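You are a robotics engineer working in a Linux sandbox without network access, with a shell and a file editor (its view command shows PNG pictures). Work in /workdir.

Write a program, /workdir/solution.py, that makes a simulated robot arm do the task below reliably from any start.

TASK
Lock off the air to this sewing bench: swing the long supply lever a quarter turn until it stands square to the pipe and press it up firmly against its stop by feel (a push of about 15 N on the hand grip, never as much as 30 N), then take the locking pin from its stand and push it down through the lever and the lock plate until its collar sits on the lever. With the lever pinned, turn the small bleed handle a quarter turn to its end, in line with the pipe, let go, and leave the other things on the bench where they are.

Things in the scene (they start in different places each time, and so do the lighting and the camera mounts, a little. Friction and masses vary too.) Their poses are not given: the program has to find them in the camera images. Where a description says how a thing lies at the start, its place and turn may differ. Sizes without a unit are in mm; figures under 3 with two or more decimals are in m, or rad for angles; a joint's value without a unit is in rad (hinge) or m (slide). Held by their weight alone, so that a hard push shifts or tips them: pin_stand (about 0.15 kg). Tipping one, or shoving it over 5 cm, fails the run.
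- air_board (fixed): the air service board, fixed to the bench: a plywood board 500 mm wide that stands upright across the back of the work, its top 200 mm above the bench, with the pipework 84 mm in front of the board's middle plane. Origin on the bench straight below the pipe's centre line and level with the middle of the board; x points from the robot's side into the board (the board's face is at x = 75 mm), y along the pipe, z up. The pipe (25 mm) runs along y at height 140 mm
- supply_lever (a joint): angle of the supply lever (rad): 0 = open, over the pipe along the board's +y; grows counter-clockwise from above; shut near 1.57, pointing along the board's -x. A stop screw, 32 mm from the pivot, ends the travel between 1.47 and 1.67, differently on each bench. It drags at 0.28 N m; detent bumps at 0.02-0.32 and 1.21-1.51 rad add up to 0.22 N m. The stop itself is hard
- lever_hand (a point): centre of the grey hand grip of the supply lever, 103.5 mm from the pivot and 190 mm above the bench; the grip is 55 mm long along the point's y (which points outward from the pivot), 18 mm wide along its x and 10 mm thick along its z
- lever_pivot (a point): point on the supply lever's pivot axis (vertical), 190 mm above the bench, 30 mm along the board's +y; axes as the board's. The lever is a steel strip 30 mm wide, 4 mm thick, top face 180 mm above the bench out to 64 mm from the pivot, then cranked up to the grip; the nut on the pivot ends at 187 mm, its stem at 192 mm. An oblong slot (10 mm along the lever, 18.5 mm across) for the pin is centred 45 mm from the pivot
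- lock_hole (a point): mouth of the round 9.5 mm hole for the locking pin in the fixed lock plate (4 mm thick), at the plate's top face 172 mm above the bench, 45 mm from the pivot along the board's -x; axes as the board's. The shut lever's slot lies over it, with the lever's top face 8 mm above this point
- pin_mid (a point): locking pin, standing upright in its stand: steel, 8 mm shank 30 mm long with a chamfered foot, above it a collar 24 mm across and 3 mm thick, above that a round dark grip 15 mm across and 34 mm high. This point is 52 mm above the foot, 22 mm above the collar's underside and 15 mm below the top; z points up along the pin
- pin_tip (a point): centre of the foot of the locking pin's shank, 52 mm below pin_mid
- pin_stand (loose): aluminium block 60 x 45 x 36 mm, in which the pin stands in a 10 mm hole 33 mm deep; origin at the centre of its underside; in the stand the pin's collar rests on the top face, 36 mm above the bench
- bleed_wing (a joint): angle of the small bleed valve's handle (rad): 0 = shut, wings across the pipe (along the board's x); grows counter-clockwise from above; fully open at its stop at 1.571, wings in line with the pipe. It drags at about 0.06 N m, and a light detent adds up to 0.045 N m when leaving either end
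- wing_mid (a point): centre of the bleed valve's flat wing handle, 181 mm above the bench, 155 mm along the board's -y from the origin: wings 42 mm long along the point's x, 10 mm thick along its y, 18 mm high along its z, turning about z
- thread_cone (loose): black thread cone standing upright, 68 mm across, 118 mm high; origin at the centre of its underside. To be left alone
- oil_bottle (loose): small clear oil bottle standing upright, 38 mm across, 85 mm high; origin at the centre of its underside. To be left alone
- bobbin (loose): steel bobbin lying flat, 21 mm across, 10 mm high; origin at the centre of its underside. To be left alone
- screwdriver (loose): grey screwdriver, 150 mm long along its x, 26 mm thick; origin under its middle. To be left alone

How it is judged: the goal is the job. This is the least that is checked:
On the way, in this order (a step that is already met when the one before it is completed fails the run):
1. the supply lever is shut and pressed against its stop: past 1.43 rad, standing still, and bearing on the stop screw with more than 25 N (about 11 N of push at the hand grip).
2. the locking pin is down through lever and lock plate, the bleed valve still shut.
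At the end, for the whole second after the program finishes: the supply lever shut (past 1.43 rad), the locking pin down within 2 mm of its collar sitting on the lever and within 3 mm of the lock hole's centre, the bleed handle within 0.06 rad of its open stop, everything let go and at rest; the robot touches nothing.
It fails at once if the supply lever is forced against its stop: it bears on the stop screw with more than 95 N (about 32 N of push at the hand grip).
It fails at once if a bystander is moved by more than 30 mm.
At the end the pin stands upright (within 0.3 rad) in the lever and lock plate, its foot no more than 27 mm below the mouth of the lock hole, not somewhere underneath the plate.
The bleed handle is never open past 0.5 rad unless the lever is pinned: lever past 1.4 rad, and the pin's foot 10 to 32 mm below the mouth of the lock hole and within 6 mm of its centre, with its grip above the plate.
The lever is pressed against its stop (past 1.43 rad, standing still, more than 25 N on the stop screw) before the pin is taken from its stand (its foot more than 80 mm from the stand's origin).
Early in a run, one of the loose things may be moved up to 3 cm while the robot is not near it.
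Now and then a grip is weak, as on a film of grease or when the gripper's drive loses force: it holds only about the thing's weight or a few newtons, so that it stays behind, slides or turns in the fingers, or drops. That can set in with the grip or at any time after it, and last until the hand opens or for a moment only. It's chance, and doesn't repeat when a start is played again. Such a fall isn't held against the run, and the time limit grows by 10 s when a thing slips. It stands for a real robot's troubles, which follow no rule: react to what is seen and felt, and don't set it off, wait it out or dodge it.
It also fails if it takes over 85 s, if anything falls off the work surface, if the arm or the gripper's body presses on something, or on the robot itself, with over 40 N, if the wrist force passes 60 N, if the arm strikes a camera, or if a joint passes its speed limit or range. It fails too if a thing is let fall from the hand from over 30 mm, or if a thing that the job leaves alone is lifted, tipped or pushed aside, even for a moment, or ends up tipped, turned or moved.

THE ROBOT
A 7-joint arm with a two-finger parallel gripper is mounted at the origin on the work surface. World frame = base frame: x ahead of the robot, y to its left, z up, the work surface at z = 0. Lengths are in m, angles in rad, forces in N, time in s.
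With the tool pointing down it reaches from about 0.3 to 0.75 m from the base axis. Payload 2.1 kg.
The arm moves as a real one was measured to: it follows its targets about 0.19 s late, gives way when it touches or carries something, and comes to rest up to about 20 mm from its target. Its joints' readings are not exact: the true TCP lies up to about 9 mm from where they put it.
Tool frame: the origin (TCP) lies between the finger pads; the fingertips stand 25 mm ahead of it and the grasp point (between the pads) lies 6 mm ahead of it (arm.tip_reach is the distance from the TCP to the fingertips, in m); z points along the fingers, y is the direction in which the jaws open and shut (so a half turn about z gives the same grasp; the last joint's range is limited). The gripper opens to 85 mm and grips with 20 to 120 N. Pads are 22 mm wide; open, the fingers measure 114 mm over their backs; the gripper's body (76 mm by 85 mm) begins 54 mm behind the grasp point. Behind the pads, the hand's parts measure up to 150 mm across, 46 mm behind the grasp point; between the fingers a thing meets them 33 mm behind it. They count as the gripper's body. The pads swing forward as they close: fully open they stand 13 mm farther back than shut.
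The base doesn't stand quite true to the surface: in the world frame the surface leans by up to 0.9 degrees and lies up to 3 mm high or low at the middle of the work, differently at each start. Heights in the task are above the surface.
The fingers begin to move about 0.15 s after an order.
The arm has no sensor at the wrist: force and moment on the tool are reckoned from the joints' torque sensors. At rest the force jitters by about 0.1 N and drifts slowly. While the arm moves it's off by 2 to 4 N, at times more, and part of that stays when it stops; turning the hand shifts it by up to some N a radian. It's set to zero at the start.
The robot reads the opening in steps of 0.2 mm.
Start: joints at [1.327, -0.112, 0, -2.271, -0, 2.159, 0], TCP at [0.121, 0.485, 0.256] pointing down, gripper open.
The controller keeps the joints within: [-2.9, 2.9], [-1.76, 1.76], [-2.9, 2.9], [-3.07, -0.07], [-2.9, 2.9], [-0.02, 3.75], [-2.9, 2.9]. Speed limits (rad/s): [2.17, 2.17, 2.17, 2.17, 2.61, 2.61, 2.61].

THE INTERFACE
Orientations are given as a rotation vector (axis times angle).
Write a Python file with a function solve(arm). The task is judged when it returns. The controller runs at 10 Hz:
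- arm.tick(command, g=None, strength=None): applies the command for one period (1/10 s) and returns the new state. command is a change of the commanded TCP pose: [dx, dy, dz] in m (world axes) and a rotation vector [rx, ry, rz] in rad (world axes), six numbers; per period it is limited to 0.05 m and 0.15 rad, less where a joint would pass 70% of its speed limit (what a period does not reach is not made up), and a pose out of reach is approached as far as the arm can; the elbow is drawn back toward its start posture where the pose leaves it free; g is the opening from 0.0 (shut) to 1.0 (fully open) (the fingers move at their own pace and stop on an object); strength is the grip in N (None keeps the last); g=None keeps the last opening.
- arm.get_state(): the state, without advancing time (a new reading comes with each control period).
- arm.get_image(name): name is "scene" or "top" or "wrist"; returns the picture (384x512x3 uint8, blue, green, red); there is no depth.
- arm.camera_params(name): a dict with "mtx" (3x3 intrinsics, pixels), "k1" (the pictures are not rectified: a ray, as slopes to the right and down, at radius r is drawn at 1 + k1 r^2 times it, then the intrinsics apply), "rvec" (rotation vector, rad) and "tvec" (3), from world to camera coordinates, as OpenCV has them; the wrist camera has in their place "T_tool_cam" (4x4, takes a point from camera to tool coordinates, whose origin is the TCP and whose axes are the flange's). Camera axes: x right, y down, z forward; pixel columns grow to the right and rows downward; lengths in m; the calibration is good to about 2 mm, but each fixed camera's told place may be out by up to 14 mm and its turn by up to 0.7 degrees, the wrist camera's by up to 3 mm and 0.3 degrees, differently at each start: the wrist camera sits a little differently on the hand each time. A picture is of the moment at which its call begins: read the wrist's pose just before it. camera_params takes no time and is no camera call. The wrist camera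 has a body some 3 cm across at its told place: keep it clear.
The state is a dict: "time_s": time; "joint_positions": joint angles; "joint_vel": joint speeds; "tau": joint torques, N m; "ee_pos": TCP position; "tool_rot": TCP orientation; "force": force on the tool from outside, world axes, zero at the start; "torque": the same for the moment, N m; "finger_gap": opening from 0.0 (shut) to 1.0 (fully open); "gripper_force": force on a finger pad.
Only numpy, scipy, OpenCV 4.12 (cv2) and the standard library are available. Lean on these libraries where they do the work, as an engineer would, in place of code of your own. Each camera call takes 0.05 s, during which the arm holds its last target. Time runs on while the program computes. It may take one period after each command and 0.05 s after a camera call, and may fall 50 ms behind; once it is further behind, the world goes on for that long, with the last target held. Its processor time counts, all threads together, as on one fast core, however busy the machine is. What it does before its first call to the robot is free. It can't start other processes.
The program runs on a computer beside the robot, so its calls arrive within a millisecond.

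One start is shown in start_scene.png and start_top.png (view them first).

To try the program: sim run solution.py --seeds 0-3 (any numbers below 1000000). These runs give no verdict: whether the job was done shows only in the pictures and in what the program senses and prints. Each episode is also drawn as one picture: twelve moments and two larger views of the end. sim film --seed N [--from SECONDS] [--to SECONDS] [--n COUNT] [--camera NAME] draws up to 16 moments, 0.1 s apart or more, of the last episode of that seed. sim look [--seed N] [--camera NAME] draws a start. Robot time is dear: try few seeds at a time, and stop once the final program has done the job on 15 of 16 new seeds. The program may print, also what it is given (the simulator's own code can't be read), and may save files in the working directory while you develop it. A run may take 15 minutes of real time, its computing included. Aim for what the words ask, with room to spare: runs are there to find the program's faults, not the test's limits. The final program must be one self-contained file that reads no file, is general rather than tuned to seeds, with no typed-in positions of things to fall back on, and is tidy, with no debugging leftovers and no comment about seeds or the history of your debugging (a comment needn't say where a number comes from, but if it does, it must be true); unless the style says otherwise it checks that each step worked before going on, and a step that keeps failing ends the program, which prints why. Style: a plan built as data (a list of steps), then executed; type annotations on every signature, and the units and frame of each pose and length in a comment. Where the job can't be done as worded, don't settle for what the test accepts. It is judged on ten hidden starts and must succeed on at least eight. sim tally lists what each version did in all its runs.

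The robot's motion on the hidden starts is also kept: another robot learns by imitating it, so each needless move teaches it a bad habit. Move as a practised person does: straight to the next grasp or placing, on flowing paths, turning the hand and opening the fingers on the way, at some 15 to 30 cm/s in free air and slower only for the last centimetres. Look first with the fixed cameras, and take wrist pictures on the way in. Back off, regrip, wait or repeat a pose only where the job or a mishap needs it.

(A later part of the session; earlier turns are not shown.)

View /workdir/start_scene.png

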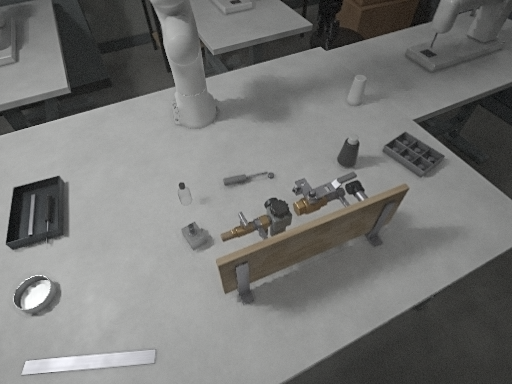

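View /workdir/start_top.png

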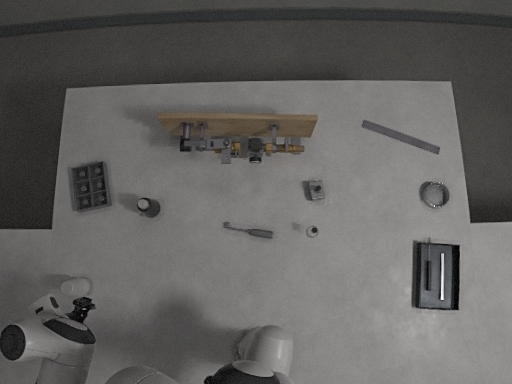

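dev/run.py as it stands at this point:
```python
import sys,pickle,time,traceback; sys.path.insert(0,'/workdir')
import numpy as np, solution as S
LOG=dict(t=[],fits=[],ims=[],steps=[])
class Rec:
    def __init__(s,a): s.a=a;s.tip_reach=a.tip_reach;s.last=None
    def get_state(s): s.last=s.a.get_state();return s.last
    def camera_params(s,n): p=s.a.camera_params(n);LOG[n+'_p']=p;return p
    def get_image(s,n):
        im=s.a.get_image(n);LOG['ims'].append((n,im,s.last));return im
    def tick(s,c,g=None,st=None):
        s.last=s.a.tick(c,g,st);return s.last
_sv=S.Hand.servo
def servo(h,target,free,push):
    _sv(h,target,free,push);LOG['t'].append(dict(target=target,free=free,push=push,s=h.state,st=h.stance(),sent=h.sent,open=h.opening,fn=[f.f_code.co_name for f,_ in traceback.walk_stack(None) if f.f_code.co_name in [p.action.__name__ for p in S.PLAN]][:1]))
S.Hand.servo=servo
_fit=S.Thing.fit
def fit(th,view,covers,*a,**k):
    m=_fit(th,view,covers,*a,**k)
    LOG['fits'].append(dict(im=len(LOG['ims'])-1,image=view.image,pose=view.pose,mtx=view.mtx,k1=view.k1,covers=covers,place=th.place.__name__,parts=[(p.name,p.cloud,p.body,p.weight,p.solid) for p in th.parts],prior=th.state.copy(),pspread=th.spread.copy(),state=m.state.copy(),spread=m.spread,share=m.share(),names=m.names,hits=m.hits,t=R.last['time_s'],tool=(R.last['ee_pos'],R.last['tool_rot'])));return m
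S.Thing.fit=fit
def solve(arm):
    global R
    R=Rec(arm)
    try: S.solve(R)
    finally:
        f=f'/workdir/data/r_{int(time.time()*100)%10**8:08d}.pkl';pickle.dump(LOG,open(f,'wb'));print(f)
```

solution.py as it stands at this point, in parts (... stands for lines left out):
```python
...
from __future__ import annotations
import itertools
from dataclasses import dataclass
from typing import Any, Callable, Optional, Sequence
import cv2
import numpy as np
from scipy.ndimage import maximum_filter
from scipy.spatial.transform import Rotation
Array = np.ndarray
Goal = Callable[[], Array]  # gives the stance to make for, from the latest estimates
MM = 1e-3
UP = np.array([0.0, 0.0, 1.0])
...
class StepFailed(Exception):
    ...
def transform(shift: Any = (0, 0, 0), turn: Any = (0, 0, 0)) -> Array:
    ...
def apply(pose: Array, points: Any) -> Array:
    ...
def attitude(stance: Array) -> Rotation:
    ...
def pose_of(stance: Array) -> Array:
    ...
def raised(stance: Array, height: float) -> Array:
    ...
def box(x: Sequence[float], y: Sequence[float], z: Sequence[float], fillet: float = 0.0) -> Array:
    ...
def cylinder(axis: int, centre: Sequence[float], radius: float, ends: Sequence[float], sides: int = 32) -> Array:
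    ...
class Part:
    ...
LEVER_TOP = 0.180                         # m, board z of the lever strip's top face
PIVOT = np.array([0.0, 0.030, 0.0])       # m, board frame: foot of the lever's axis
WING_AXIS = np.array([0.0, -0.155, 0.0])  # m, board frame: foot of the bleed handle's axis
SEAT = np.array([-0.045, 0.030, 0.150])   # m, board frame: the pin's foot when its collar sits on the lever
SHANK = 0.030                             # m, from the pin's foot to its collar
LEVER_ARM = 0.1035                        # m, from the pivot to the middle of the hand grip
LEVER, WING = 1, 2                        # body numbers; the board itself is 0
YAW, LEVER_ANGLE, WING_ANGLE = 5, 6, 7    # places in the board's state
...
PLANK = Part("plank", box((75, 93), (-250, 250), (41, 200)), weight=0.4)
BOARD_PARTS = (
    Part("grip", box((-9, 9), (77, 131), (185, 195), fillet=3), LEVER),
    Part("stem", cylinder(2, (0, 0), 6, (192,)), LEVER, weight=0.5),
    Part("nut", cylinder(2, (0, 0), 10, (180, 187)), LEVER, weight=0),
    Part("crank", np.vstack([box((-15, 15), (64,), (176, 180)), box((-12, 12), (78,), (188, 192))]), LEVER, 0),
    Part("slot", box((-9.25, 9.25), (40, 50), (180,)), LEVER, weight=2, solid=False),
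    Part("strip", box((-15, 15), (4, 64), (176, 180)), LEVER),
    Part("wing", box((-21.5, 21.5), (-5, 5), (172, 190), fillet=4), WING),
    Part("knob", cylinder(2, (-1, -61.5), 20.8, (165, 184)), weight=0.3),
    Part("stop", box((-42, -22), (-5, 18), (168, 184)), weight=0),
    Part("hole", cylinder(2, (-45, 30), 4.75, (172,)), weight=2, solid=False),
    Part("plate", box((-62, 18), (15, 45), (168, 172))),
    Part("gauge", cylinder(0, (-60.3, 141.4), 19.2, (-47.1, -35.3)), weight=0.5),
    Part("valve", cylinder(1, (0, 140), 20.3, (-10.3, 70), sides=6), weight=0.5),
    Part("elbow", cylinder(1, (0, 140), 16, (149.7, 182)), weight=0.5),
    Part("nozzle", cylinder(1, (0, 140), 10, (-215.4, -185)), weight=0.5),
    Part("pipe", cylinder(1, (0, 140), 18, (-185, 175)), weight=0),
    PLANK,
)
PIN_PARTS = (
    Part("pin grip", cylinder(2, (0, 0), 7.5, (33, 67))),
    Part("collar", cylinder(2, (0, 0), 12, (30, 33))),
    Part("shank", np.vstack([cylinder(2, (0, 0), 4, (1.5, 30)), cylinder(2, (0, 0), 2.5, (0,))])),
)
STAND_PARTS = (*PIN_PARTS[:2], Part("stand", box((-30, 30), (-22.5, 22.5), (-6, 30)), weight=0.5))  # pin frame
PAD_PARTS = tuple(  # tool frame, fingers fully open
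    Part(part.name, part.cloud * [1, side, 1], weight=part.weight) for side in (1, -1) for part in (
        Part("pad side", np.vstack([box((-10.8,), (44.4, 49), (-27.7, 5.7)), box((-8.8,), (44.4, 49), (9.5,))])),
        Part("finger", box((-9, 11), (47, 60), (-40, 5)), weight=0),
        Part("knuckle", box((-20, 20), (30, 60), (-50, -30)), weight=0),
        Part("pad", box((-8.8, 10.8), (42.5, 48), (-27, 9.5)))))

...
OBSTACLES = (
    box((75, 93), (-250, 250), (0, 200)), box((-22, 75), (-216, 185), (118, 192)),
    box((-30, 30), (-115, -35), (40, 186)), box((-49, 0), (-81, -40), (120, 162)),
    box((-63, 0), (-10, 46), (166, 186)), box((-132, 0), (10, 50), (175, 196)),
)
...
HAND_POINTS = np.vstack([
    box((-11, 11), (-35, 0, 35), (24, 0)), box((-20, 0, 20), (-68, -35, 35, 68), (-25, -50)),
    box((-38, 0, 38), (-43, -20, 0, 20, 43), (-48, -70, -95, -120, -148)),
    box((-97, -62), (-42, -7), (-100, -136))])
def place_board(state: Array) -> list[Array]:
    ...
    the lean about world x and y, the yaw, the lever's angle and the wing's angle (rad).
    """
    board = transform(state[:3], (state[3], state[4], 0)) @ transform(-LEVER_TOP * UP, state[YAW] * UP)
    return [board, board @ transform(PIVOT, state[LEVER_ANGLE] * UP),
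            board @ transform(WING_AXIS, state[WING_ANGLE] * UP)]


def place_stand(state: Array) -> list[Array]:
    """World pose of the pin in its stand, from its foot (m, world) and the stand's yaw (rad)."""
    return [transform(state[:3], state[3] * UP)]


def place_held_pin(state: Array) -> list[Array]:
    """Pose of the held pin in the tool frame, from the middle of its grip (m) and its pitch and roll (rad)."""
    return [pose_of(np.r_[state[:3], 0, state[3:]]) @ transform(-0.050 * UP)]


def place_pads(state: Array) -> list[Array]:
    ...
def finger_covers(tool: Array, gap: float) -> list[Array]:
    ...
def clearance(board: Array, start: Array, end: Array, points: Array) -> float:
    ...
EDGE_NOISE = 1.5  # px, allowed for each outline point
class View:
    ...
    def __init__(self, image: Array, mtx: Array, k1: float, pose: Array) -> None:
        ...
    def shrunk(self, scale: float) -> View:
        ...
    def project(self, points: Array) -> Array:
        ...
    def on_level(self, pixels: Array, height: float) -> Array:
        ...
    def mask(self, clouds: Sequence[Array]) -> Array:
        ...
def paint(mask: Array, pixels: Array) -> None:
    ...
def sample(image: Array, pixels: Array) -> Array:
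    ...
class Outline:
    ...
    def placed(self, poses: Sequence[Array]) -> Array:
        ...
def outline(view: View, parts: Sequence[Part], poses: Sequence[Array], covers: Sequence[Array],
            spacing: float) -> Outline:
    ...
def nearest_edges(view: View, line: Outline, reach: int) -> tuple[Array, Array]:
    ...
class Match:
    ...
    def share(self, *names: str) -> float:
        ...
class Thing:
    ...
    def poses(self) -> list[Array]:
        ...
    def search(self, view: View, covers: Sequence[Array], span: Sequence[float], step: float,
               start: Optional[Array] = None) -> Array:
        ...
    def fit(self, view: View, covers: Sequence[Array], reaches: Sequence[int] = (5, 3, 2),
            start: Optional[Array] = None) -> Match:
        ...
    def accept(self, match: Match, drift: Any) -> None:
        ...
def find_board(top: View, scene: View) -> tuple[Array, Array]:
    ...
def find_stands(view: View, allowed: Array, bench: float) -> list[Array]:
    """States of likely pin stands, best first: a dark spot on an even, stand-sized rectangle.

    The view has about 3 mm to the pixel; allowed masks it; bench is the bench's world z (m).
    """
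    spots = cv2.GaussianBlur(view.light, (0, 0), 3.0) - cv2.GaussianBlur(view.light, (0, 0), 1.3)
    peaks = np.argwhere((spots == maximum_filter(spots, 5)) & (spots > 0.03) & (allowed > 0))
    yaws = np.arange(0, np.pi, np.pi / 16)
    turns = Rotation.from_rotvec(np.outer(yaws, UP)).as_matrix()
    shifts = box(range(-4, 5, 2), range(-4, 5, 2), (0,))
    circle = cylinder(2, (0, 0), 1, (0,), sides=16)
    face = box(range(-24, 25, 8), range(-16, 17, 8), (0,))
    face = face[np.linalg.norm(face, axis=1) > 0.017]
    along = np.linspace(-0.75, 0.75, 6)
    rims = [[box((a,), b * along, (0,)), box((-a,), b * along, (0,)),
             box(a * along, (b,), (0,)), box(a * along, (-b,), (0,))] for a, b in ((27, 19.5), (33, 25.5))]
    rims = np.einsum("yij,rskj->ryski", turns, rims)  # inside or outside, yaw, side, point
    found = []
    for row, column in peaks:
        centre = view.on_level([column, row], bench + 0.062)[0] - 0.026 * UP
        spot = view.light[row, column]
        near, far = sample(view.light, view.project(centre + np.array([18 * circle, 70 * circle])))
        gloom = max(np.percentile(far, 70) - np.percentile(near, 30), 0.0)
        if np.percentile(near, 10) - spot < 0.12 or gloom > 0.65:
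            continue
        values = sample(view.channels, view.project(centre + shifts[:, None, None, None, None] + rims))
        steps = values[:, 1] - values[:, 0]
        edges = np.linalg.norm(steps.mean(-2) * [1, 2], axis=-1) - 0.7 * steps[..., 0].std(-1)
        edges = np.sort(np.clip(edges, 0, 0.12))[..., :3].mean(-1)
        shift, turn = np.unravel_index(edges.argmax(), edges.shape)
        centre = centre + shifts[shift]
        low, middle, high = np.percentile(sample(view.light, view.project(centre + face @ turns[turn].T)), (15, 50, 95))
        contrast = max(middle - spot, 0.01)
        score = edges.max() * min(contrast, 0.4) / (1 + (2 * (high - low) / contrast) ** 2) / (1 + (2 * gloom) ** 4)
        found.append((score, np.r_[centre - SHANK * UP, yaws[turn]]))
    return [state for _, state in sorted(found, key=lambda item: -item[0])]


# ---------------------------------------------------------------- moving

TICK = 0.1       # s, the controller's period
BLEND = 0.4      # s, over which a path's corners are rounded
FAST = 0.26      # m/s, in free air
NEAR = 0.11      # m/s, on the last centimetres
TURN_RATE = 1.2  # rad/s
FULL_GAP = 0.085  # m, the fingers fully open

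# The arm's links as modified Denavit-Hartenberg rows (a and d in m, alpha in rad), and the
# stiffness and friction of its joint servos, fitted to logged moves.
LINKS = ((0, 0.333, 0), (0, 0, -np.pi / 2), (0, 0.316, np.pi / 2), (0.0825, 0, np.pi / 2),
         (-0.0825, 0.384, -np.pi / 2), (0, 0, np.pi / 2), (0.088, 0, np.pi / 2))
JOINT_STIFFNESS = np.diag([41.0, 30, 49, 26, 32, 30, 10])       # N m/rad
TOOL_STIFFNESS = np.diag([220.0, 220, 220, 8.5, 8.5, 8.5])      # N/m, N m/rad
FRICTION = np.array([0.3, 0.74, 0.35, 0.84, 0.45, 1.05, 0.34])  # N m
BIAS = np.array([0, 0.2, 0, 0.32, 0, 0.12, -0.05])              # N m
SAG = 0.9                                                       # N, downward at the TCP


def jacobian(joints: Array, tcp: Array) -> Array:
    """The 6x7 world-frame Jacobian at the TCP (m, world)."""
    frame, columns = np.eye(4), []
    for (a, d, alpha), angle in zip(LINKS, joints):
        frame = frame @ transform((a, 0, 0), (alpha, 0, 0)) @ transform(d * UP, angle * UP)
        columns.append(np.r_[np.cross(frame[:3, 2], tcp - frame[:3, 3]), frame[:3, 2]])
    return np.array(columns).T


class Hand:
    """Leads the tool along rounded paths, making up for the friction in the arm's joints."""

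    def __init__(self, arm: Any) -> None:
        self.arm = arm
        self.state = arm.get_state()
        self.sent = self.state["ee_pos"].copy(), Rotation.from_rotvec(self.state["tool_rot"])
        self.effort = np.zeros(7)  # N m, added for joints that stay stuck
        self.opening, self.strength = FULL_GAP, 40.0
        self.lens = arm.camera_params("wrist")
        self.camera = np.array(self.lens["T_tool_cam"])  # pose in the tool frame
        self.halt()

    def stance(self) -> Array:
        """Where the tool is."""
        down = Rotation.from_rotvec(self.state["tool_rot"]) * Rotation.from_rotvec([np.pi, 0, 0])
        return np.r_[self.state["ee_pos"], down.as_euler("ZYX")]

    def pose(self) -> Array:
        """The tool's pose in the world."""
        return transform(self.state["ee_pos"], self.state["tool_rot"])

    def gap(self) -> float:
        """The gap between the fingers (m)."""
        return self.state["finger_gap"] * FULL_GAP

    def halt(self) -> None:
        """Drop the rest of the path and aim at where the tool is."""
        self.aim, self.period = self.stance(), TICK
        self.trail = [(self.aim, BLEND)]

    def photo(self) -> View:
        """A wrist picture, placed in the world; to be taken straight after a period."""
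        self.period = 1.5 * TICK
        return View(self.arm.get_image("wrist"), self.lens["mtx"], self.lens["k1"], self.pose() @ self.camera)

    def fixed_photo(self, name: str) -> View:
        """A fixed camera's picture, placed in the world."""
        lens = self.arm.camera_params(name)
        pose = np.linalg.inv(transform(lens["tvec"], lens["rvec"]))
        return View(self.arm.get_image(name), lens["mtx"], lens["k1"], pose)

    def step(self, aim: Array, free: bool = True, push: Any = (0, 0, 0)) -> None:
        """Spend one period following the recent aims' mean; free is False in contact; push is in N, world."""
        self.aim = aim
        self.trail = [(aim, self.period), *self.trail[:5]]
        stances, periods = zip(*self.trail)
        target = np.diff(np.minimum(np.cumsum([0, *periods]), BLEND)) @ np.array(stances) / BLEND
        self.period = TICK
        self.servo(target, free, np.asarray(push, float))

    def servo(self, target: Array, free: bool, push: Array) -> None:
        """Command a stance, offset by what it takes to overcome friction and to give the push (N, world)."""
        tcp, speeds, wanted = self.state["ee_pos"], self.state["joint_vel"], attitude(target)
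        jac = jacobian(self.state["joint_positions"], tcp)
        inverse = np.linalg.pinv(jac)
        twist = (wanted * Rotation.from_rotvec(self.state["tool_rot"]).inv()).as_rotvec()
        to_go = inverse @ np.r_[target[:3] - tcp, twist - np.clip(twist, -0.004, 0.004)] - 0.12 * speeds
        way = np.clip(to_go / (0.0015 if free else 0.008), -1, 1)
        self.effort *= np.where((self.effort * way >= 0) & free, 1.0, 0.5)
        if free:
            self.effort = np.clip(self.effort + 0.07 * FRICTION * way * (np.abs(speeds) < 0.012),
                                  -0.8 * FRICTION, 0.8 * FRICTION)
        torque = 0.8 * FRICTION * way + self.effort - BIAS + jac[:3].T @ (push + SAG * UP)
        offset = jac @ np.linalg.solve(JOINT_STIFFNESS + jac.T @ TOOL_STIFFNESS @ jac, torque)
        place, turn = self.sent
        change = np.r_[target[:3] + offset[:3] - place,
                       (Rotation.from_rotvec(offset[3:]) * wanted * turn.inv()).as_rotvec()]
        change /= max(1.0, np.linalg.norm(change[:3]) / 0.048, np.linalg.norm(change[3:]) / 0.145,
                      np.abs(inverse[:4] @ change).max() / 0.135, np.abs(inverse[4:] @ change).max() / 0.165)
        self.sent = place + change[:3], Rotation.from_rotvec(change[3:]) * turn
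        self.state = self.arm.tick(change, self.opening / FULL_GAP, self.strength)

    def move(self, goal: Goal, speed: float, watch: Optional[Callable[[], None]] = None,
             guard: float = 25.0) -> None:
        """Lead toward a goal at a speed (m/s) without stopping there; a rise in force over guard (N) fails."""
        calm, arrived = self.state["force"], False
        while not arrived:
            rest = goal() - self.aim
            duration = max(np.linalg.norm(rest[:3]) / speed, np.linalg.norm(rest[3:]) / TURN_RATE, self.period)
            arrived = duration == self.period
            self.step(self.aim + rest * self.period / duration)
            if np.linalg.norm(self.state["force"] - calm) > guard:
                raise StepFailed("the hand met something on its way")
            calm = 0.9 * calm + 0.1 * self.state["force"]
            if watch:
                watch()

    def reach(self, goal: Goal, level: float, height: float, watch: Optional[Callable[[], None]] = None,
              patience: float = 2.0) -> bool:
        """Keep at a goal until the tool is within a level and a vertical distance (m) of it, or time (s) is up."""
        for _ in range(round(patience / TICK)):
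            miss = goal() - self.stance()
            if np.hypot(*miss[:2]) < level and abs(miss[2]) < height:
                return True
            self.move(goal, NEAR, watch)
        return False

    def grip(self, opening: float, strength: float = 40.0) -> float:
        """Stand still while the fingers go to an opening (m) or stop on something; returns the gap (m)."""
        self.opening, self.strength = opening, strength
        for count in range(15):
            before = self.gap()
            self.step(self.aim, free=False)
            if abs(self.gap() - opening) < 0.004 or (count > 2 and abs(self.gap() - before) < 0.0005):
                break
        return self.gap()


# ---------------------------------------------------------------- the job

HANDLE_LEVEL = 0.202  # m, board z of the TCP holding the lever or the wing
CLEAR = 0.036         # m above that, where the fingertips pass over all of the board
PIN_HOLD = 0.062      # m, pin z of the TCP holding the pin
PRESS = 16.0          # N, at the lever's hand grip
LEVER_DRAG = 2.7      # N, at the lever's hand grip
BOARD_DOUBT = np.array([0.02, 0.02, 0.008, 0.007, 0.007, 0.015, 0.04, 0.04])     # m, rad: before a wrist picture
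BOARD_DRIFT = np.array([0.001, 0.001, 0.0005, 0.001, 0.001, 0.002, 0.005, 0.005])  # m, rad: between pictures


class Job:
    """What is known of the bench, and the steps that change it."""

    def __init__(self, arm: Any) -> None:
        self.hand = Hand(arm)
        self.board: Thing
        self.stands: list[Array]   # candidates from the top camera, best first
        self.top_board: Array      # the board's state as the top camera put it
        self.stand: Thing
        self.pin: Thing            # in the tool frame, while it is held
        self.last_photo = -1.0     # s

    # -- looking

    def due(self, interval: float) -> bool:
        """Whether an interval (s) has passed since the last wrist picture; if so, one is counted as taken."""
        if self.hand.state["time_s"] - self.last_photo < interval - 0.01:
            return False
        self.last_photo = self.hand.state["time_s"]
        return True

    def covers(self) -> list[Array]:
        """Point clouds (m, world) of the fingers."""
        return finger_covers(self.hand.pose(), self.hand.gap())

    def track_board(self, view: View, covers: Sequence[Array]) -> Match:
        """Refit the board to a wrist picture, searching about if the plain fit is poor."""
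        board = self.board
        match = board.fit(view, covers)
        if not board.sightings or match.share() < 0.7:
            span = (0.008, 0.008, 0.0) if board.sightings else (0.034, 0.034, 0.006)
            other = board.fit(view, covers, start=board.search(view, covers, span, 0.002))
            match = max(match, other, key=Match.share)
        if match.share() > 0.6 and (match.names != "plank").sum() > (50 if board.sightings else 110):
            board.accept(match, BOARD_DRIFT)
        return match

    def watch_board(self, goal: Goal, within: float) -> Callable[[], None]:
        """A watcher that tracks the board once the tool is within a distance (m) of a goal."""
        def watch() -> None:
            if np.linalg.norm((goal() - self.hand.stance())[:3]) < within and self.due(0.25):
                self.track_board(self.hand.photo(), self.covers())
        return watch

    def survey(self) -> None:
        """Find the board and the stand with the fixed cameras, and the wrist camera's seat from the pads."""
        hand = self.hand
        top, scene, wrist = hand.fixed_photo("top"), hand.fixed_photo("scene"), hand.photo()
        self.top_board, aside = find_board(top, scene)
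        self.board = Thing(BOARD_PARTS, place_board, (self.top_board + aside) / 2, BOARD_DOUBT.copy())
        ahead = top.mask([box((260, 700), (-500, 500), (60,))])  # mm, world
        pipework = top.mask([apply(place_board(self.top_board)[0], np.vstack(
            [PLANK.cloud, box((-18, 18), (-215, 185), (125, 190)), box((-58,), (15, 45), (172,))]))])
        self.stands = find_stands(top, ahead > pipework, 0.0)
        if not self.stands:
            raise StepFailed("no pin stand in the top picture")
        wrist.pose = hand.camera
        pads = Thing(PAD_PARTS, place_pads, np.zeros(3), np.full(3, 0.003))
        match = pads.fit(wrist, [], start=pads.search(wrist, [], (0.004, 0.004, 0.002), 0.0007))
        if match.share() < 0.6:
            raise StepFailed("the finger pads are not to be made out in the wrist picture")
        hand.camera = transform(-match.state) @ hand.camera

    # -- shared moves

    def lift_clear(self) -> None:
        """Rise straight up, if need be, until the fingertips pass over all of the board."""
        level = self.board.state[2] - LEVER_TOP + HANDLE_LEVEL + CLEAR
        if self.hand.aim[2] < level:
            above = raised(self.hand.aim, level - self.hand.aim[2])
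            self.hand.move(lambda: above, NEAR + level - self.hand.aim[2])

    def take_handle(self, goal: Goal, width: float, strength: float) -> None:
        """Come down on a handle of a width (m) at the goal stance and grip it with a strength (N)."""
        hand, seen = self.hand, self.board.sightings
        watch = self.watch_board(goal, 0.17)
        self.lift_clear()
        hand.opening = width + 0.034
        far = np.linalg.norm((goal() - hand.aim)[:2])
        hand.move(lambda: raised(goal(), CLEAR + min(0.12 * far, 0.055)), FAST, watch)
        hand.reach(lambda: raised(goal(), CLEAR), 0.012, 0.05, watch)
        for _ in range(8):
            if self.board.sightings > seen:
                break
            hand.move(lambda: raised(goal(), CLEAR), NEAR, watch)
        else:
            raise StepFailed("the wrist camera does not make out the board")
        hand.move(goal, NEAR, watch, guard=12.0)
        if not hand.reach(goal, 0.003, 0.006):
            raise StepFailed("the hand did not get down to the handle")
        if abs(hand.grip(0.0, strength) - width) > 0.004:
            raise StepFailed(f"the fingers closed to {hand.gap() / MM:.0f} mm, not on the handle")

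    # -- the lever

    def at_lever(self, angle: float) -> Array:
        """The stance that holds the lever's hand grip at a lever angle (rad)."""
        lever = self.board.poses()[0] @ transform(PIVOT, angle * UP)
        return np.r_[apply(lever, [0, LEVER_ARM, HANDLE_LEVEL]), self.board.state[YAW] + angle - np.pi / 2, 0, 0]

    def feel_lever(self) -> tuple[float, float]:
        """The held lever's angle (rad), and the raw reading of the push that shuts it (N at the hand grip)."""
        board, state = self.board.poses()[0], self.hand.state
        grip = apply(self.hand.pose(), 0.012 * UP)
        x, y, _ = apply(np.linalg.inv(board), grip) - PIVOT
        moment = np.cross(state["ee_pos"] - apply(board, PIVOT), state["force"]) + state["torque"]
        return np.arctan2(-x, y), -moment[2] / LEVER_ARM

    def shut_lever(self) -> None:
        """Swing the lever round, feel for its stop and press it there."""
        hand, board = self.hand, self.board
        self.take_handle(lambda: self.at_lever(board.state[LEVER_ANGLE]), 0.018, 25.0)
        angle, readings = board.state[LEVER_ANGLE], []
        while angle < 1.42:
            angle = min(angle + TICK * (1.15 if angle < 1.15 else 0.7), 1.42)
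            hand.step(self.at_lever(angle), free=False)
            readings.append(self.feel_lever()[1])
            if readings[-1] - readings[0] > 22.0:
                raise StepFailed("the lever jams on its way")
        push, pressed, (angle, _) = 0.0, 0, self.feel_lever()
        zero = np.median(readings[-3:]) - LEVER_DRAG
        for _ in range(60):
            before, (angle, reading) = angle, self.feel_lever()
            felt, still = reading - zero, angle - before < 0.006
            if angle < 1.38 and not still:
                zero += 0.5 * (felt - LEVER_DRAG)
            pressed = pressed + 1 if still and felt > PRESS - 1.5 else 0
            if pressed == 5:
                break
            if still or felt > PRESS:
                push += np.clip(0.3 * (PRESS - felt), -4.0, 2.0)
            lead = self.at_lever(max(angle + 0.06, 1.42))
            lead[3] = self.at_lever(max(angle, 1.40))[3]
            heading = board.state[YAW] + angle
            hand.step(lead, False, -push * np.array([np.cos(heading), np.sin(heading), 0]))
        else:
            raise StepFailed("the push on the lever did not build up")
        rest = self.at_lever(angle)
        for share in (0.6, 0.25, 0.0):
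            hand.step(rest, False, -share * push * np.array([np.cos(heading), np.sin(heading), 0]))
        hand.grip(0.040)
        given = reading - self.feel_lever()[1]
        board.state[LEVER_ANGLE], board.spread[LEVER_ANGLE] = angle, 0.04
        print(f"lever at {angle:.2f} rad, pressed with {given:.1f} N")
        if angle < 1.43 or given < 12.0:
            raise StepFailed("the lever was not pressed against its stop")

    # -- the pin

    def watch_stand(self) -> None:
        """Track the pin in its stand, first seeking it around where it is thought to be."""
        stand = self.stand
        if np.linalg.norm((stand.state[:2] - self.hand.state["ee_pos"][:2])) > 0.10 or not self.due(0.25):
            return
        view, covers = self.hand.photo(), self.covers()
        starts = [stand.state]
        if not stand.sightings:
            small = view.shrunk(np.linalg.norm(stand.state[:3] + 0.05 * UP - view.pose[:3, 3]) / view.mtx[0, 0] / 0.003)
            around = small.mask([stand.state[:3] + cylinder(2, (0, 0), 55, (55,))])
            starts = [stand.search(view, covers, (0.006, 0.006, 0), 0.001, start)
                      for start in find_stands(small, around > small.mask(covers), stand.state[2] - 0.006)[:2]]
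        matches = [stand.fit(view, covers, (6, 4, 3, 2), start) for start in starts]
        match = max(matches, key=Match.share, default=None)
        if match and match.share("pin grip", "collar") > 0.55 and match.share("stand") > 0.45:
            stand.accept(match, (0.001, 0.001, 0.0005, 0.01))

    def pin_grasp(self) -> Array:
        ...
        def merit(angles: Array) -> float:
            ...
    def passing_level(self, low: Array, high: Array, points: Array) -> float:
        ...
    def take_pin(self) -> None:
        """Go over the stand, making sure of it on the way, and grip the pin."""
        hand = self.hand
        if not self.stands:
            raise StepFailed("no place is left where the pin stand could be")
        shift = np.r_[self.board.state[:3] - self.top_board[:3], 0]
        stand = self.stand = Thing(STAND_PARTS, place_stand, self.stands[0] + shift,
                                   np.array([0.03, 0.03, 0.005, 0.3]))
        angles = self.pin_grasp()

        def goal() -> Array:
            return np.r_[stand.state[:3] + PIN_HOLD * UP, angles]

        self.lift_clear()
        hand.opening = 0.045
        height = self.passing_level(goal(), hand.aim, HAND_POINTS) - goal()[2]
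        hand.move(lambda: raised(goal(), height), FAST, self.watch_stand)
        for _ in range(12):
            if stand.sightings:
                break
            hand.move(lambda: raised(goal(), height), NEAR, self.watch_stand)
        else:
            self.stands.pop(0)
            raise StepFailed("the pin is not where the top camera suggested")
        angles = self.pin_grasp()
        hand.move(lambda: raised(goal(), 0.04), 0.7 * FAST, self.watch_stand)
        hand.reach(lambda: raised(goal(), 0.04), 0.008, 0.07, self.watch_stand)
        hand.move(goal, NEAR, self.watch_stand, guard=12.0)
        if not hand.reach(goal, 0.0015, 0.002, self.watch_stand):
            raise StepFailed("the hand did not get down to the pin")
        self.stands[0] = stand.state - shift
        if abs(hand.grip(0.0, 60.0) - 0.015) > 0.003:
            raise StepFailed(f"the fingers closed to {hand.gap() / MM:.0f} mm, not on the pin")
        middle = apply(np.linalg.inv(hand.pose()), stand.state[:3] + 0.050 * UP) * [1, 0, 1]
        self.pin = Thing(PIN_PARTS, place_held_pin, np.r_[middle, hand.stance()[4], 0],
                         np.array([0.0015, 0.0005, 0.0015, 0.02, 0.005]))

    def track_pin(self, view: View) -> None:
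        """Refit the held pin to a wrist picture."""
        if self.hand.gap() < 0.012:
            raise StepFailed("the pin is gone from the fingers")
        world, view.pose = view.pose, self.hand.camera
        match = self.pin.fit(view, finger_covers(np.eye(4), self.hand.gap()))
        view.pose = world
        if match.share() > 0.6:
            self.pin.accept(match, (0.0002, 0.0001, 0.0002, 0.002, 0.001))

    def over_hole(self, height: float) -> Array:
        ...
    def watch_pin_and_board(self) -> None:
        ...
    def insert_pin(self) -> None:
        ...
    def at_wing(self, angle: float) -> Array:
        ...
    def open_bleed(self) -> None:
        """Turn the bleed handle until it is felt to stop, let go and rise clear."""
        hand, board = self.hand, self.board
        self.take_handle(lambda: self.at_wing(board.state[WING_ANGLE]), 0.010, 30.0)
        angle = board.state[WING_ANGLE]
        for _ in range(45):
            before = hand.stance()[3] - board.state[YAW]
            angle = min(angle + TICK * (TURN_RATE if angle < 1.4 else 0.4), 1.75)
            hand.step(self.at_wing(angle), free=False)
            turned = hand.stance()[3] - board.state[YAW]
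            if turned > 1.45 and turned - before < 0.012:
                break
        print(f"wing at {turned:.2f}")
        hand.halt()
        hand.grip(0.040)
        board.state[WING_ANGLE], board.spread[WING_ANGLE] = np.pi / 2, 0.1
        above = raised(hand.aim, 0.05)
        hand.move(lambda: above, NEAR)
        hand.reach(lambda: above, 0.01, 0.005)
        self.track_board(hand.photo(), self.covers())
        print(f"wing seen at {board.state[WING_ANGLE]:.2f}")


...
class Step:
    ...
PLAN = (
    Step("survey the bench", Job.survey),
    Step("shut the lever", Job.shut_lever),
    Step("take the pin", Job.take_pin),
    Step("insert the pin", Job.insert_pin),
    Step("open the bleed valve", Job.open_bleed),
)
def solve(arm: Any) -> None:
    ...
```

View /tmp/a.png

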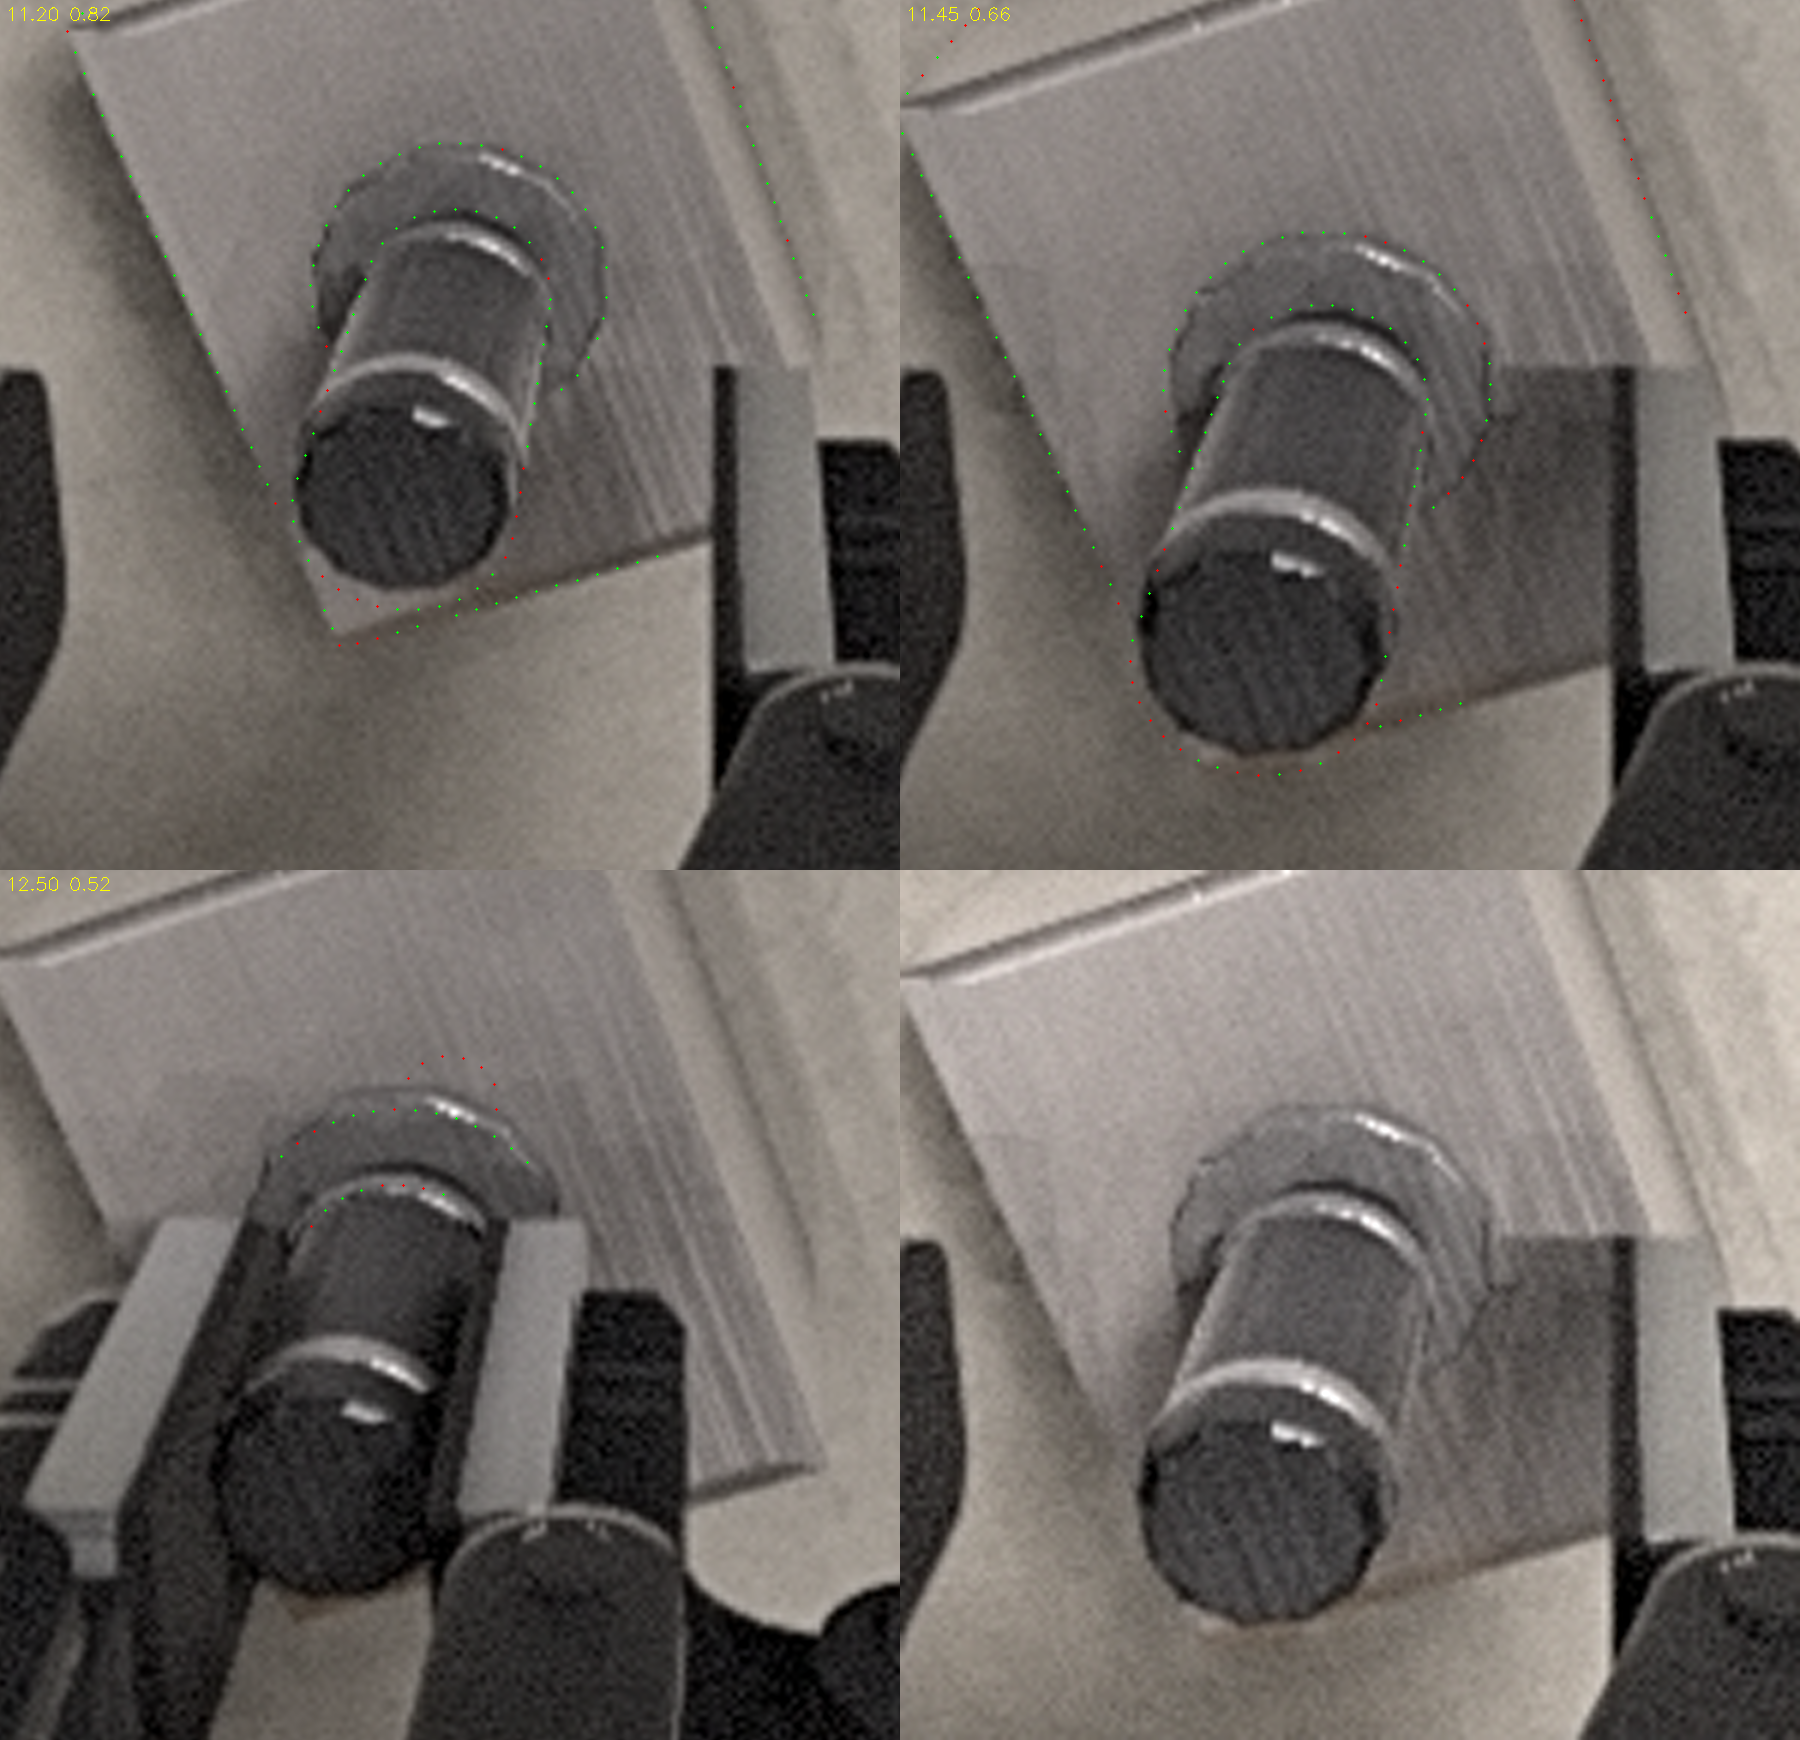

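```bash
cd /workdir; python3 - <<'E'
s=open('solution.py').read()
def rep(a,b,new):
    global s
    i=s.index(a);j=s.index(b,i);s=s[:i]+new+s[j:]
rep("PIN_PARTS = (","PAD_PARTS",'''PIN_PARTS = (
    Part("pin grip", np.vstack([cylinder(2, (0, 0), 7.4, (33, 65.5)), cylinder(2, (0, 0), 6.2, (67,))])),
    Part("collar", cylinder(2, (0, 0), 11.9, (30, 33))),
    Part("shank", np.vstack([cylinder(2, (0, 0), 4, (1.5, 30)), cylinder(2, (0, 0), 2.5, (0,))])),
)
STAND_PARTS = (*PIN_PARTS[:2], Part("stand", box((-30, 30), (-22.5, 22.5), (-6, 30)), 1, 0.5))  # pin frame
''')
rep("def place_stand","def place_held_pin",'''def place_stand(state: Array) -> list[Array]:
    """World poses of pin and stand, from the pin's foot (m, world), the stand's yaw (rad) and their play (m)."""
    return [transform(state[:3]), transform(state[:3] + [state[4], state[5], 0], state[3] * UP)]


''')
s=s.replace("np.r_[centre - SHANK * UP, yaws[turn]]","np.r_[centre - SHANK * UP, yaws[turn], 0, 0]")
s=s.replace("stand.accept(match, (0.001, 0.001, 0.0005, 0.01))","stand.accept(match, (0.001, 0.001, 0.0005, 0.01, 0, 0))")
s=s.replace("np.array([0.03, 0.03, 0.005, 0.3])","np.array([0.03, 0.03, 0.005, 0.3, 0.0007, 0.0007])").replace("self.top_board[:3], 0]","self.top_board[:3], 0, 0, 0]")
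rep("JOINT_STIFFNESS =","\n\ndef jacobian",'''JOINT_STIFFNESS = np.diag([66.0, 48, 78, 42, 51, 48, 16])        # N m/rad
TOOL_STIFFNESS = np.diag([350.0, 350, 350, 13.6, 13.6, 13.6])    # N/m, N m/rad
FRICTION = np.array([0.48, 1.18, 0.56, 1.34, 0.72, 1.68, 0.54])  # N m
BIAS = np.array([0, 0.32, 0, 0.51, 0, 0.19, -0.08])              # N m
SAG = 1.4                                                        # N, downward at the TCP
''')
rep("    def take_handle","    # -- the lever",'''    def straddle(self, goal: Goal, opening: float) -> None:
        """Come down with the fingers at an opening (m) on either side of a handle at the goal stance."""
        hand, seen = self.hand, self.board.sightings
        watch = self.watch_board(goal, 0.15)
        self.lift_clear()
        hand.opening = opening
        far = np.linalg.norm((goal() - hand.aim)[:2])
        hand.move(lambda: raised(goal(), CLEAR + min(0.12 * far, 0.055)), FAST, watch)
        hand.reach(lambda: raised(goal(), CLEAR), 0.015, 0.06, watch)
        for _ in range(8):
            if self.board.sightings > seen:
                break
            hand.move(lambda: raised(goal(), CLEAR), NEAR, watch)
        else:
            raise StepFailed("the wrist camera does not make out the board")
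        hand.move(goal, NEAR, watch, guard=12.0)
        if not hand.reach(goal, 0.004, 0.012):
            raise StepFailed("the hand did not get down to the handle")

''')
rep("    def shut_lever","    # -- the pin",'''    def shut_lever(self) -> None:
        """Swing the lever round, feel for its stop and press it there.

        The jaws stay a little wider than the grip, so that the wrist feels the push alone.
        """
        hand, board = self.hand, self.board
        self.straddle(lambda: self.at_lever(board.state[LEVER_ANGLE]), 0.050)
        hand.grip(0.0225, 60.0)
        lead, (angle, reading) = board.state[LEVER_ANGLE], self.feel_lever()
        sliding, push, pressed = [reading + LEVER_DRAG], 0.0, 0
        for _ in range(90):
            before, (angle, reading) = angle, self.feel_lever()
            felt, still = reading - np.median(sliding[-4:]) + LEVER_DRAG, angle - before < 0.005
            if felt > 24.0:
                break
            if angle - before > 0.015:
                sliding.append(reading)
            pressed = pressed + 1 if still and felt > PRESS - 1.5 else 0
            if pressed == 5:
                break
            lead = max(min(lead + TICK * TURN_RATE, 1.46), angle + 0.08)
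            if (still and lead >= 1.46) or felt > PRESS:
                push += np.clip(0.3 * (PRESS - felt), -4.0, 2.5)
            heading = board.state[YAW] + angle
            along = -np.array([np.cos(heading), np.sin(heading), 0])
            hand.step(self.at_lever(lead), False, (push + LEVER_DRAG) * along)
        hand.halt()
        for share in (0.6, 0.2):
            hand.step(hand.aim, False, share * felt * along)
        hand.grip(0.045)
        given = reading - self.feel_lever()[1]
        board.state[LEVER_ANGLE], board.spread[LEVER_ANGLE] = angle - 0.02, 0.04
        print(f"lever at {angle:.2f} rad, pressed with {given:.1f} N")
        if angle < 1.44 or given < 12.0 or pressed < 5:
            raise StepFailed("the lever was not pressed against its stop")

''')
s=s.replace("PRESS = 16.0 ","PRESS = 15.5 ").replace("LEVER_DRAG = 2.7 ","LEVER_DRAG = 3.0 ")
s=s.replace("abs(hand.grip(0.0, 60.0) - 0.015) > 0.003","abs(hand.grip(0.0, 50.0) - 0.014) > 0.003").replace("self.hand.gap() < 0.012","self.hand.gap() < 0.010")
s=s.replace("        self.take_handle(lambda: self.at_wing(board.state[WING_ANGLE]), 0.010, 30.0)\n","""        self.straddle(lambda: self.at_wing(board.state[WING_ANGLE]), 0.042)
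        if abs(hand.grip(0.0, 30.0) - 0.010) > 0.004:
            raise StepFailed(f"the fingers closed to {hand.gap() / MM:.0f} mm, not on the bleed handle")
""")
open('solution.py','w').write(s)
E
sed -i 's/for f,_ in traceback.walk_stack(None)/for f,_ in traceback.walk_stack(sys._getframe())/' dev/run.py
sim run dev/run.py --seeds 0-1
```

```text
seed 0: ran (24.8 s)
  peaks (forces smoothed over 0.04 s; joint_speed as a share of its limit): {'wrist_N': 14.53, 'joint_speed': 0.5}
  printed:
    lever at 1.50 rad, pressed with 14.7 N
    pin stopped -1.1 mm above its seat, pushed with 9.8 N
    wing at 1.68
    wing seen at 1.57
    /workdir/data/r_22121126.pkl
seed 1: ran (26.4 s)
  peaks (forces smoothed over 0.04 s; joint_speed as a share of its limit): {'wrist_N': 16.04, 'joint_speed': 0.55}
  printed:
    lever at 1.59 rad, pressed with 17.2 N
    pin stopped 1.1 mm above its seat, pushed with 8.9 N
    wing at 1.67
    wing seen at 1.57
    /workdir/data/r_22121202.pkl
seed 0 drawn, picture: /workdir/pics/film_7_0.png
seed 1 drawn, picture: /workdir/pics/film_7_1.png
2 run
```

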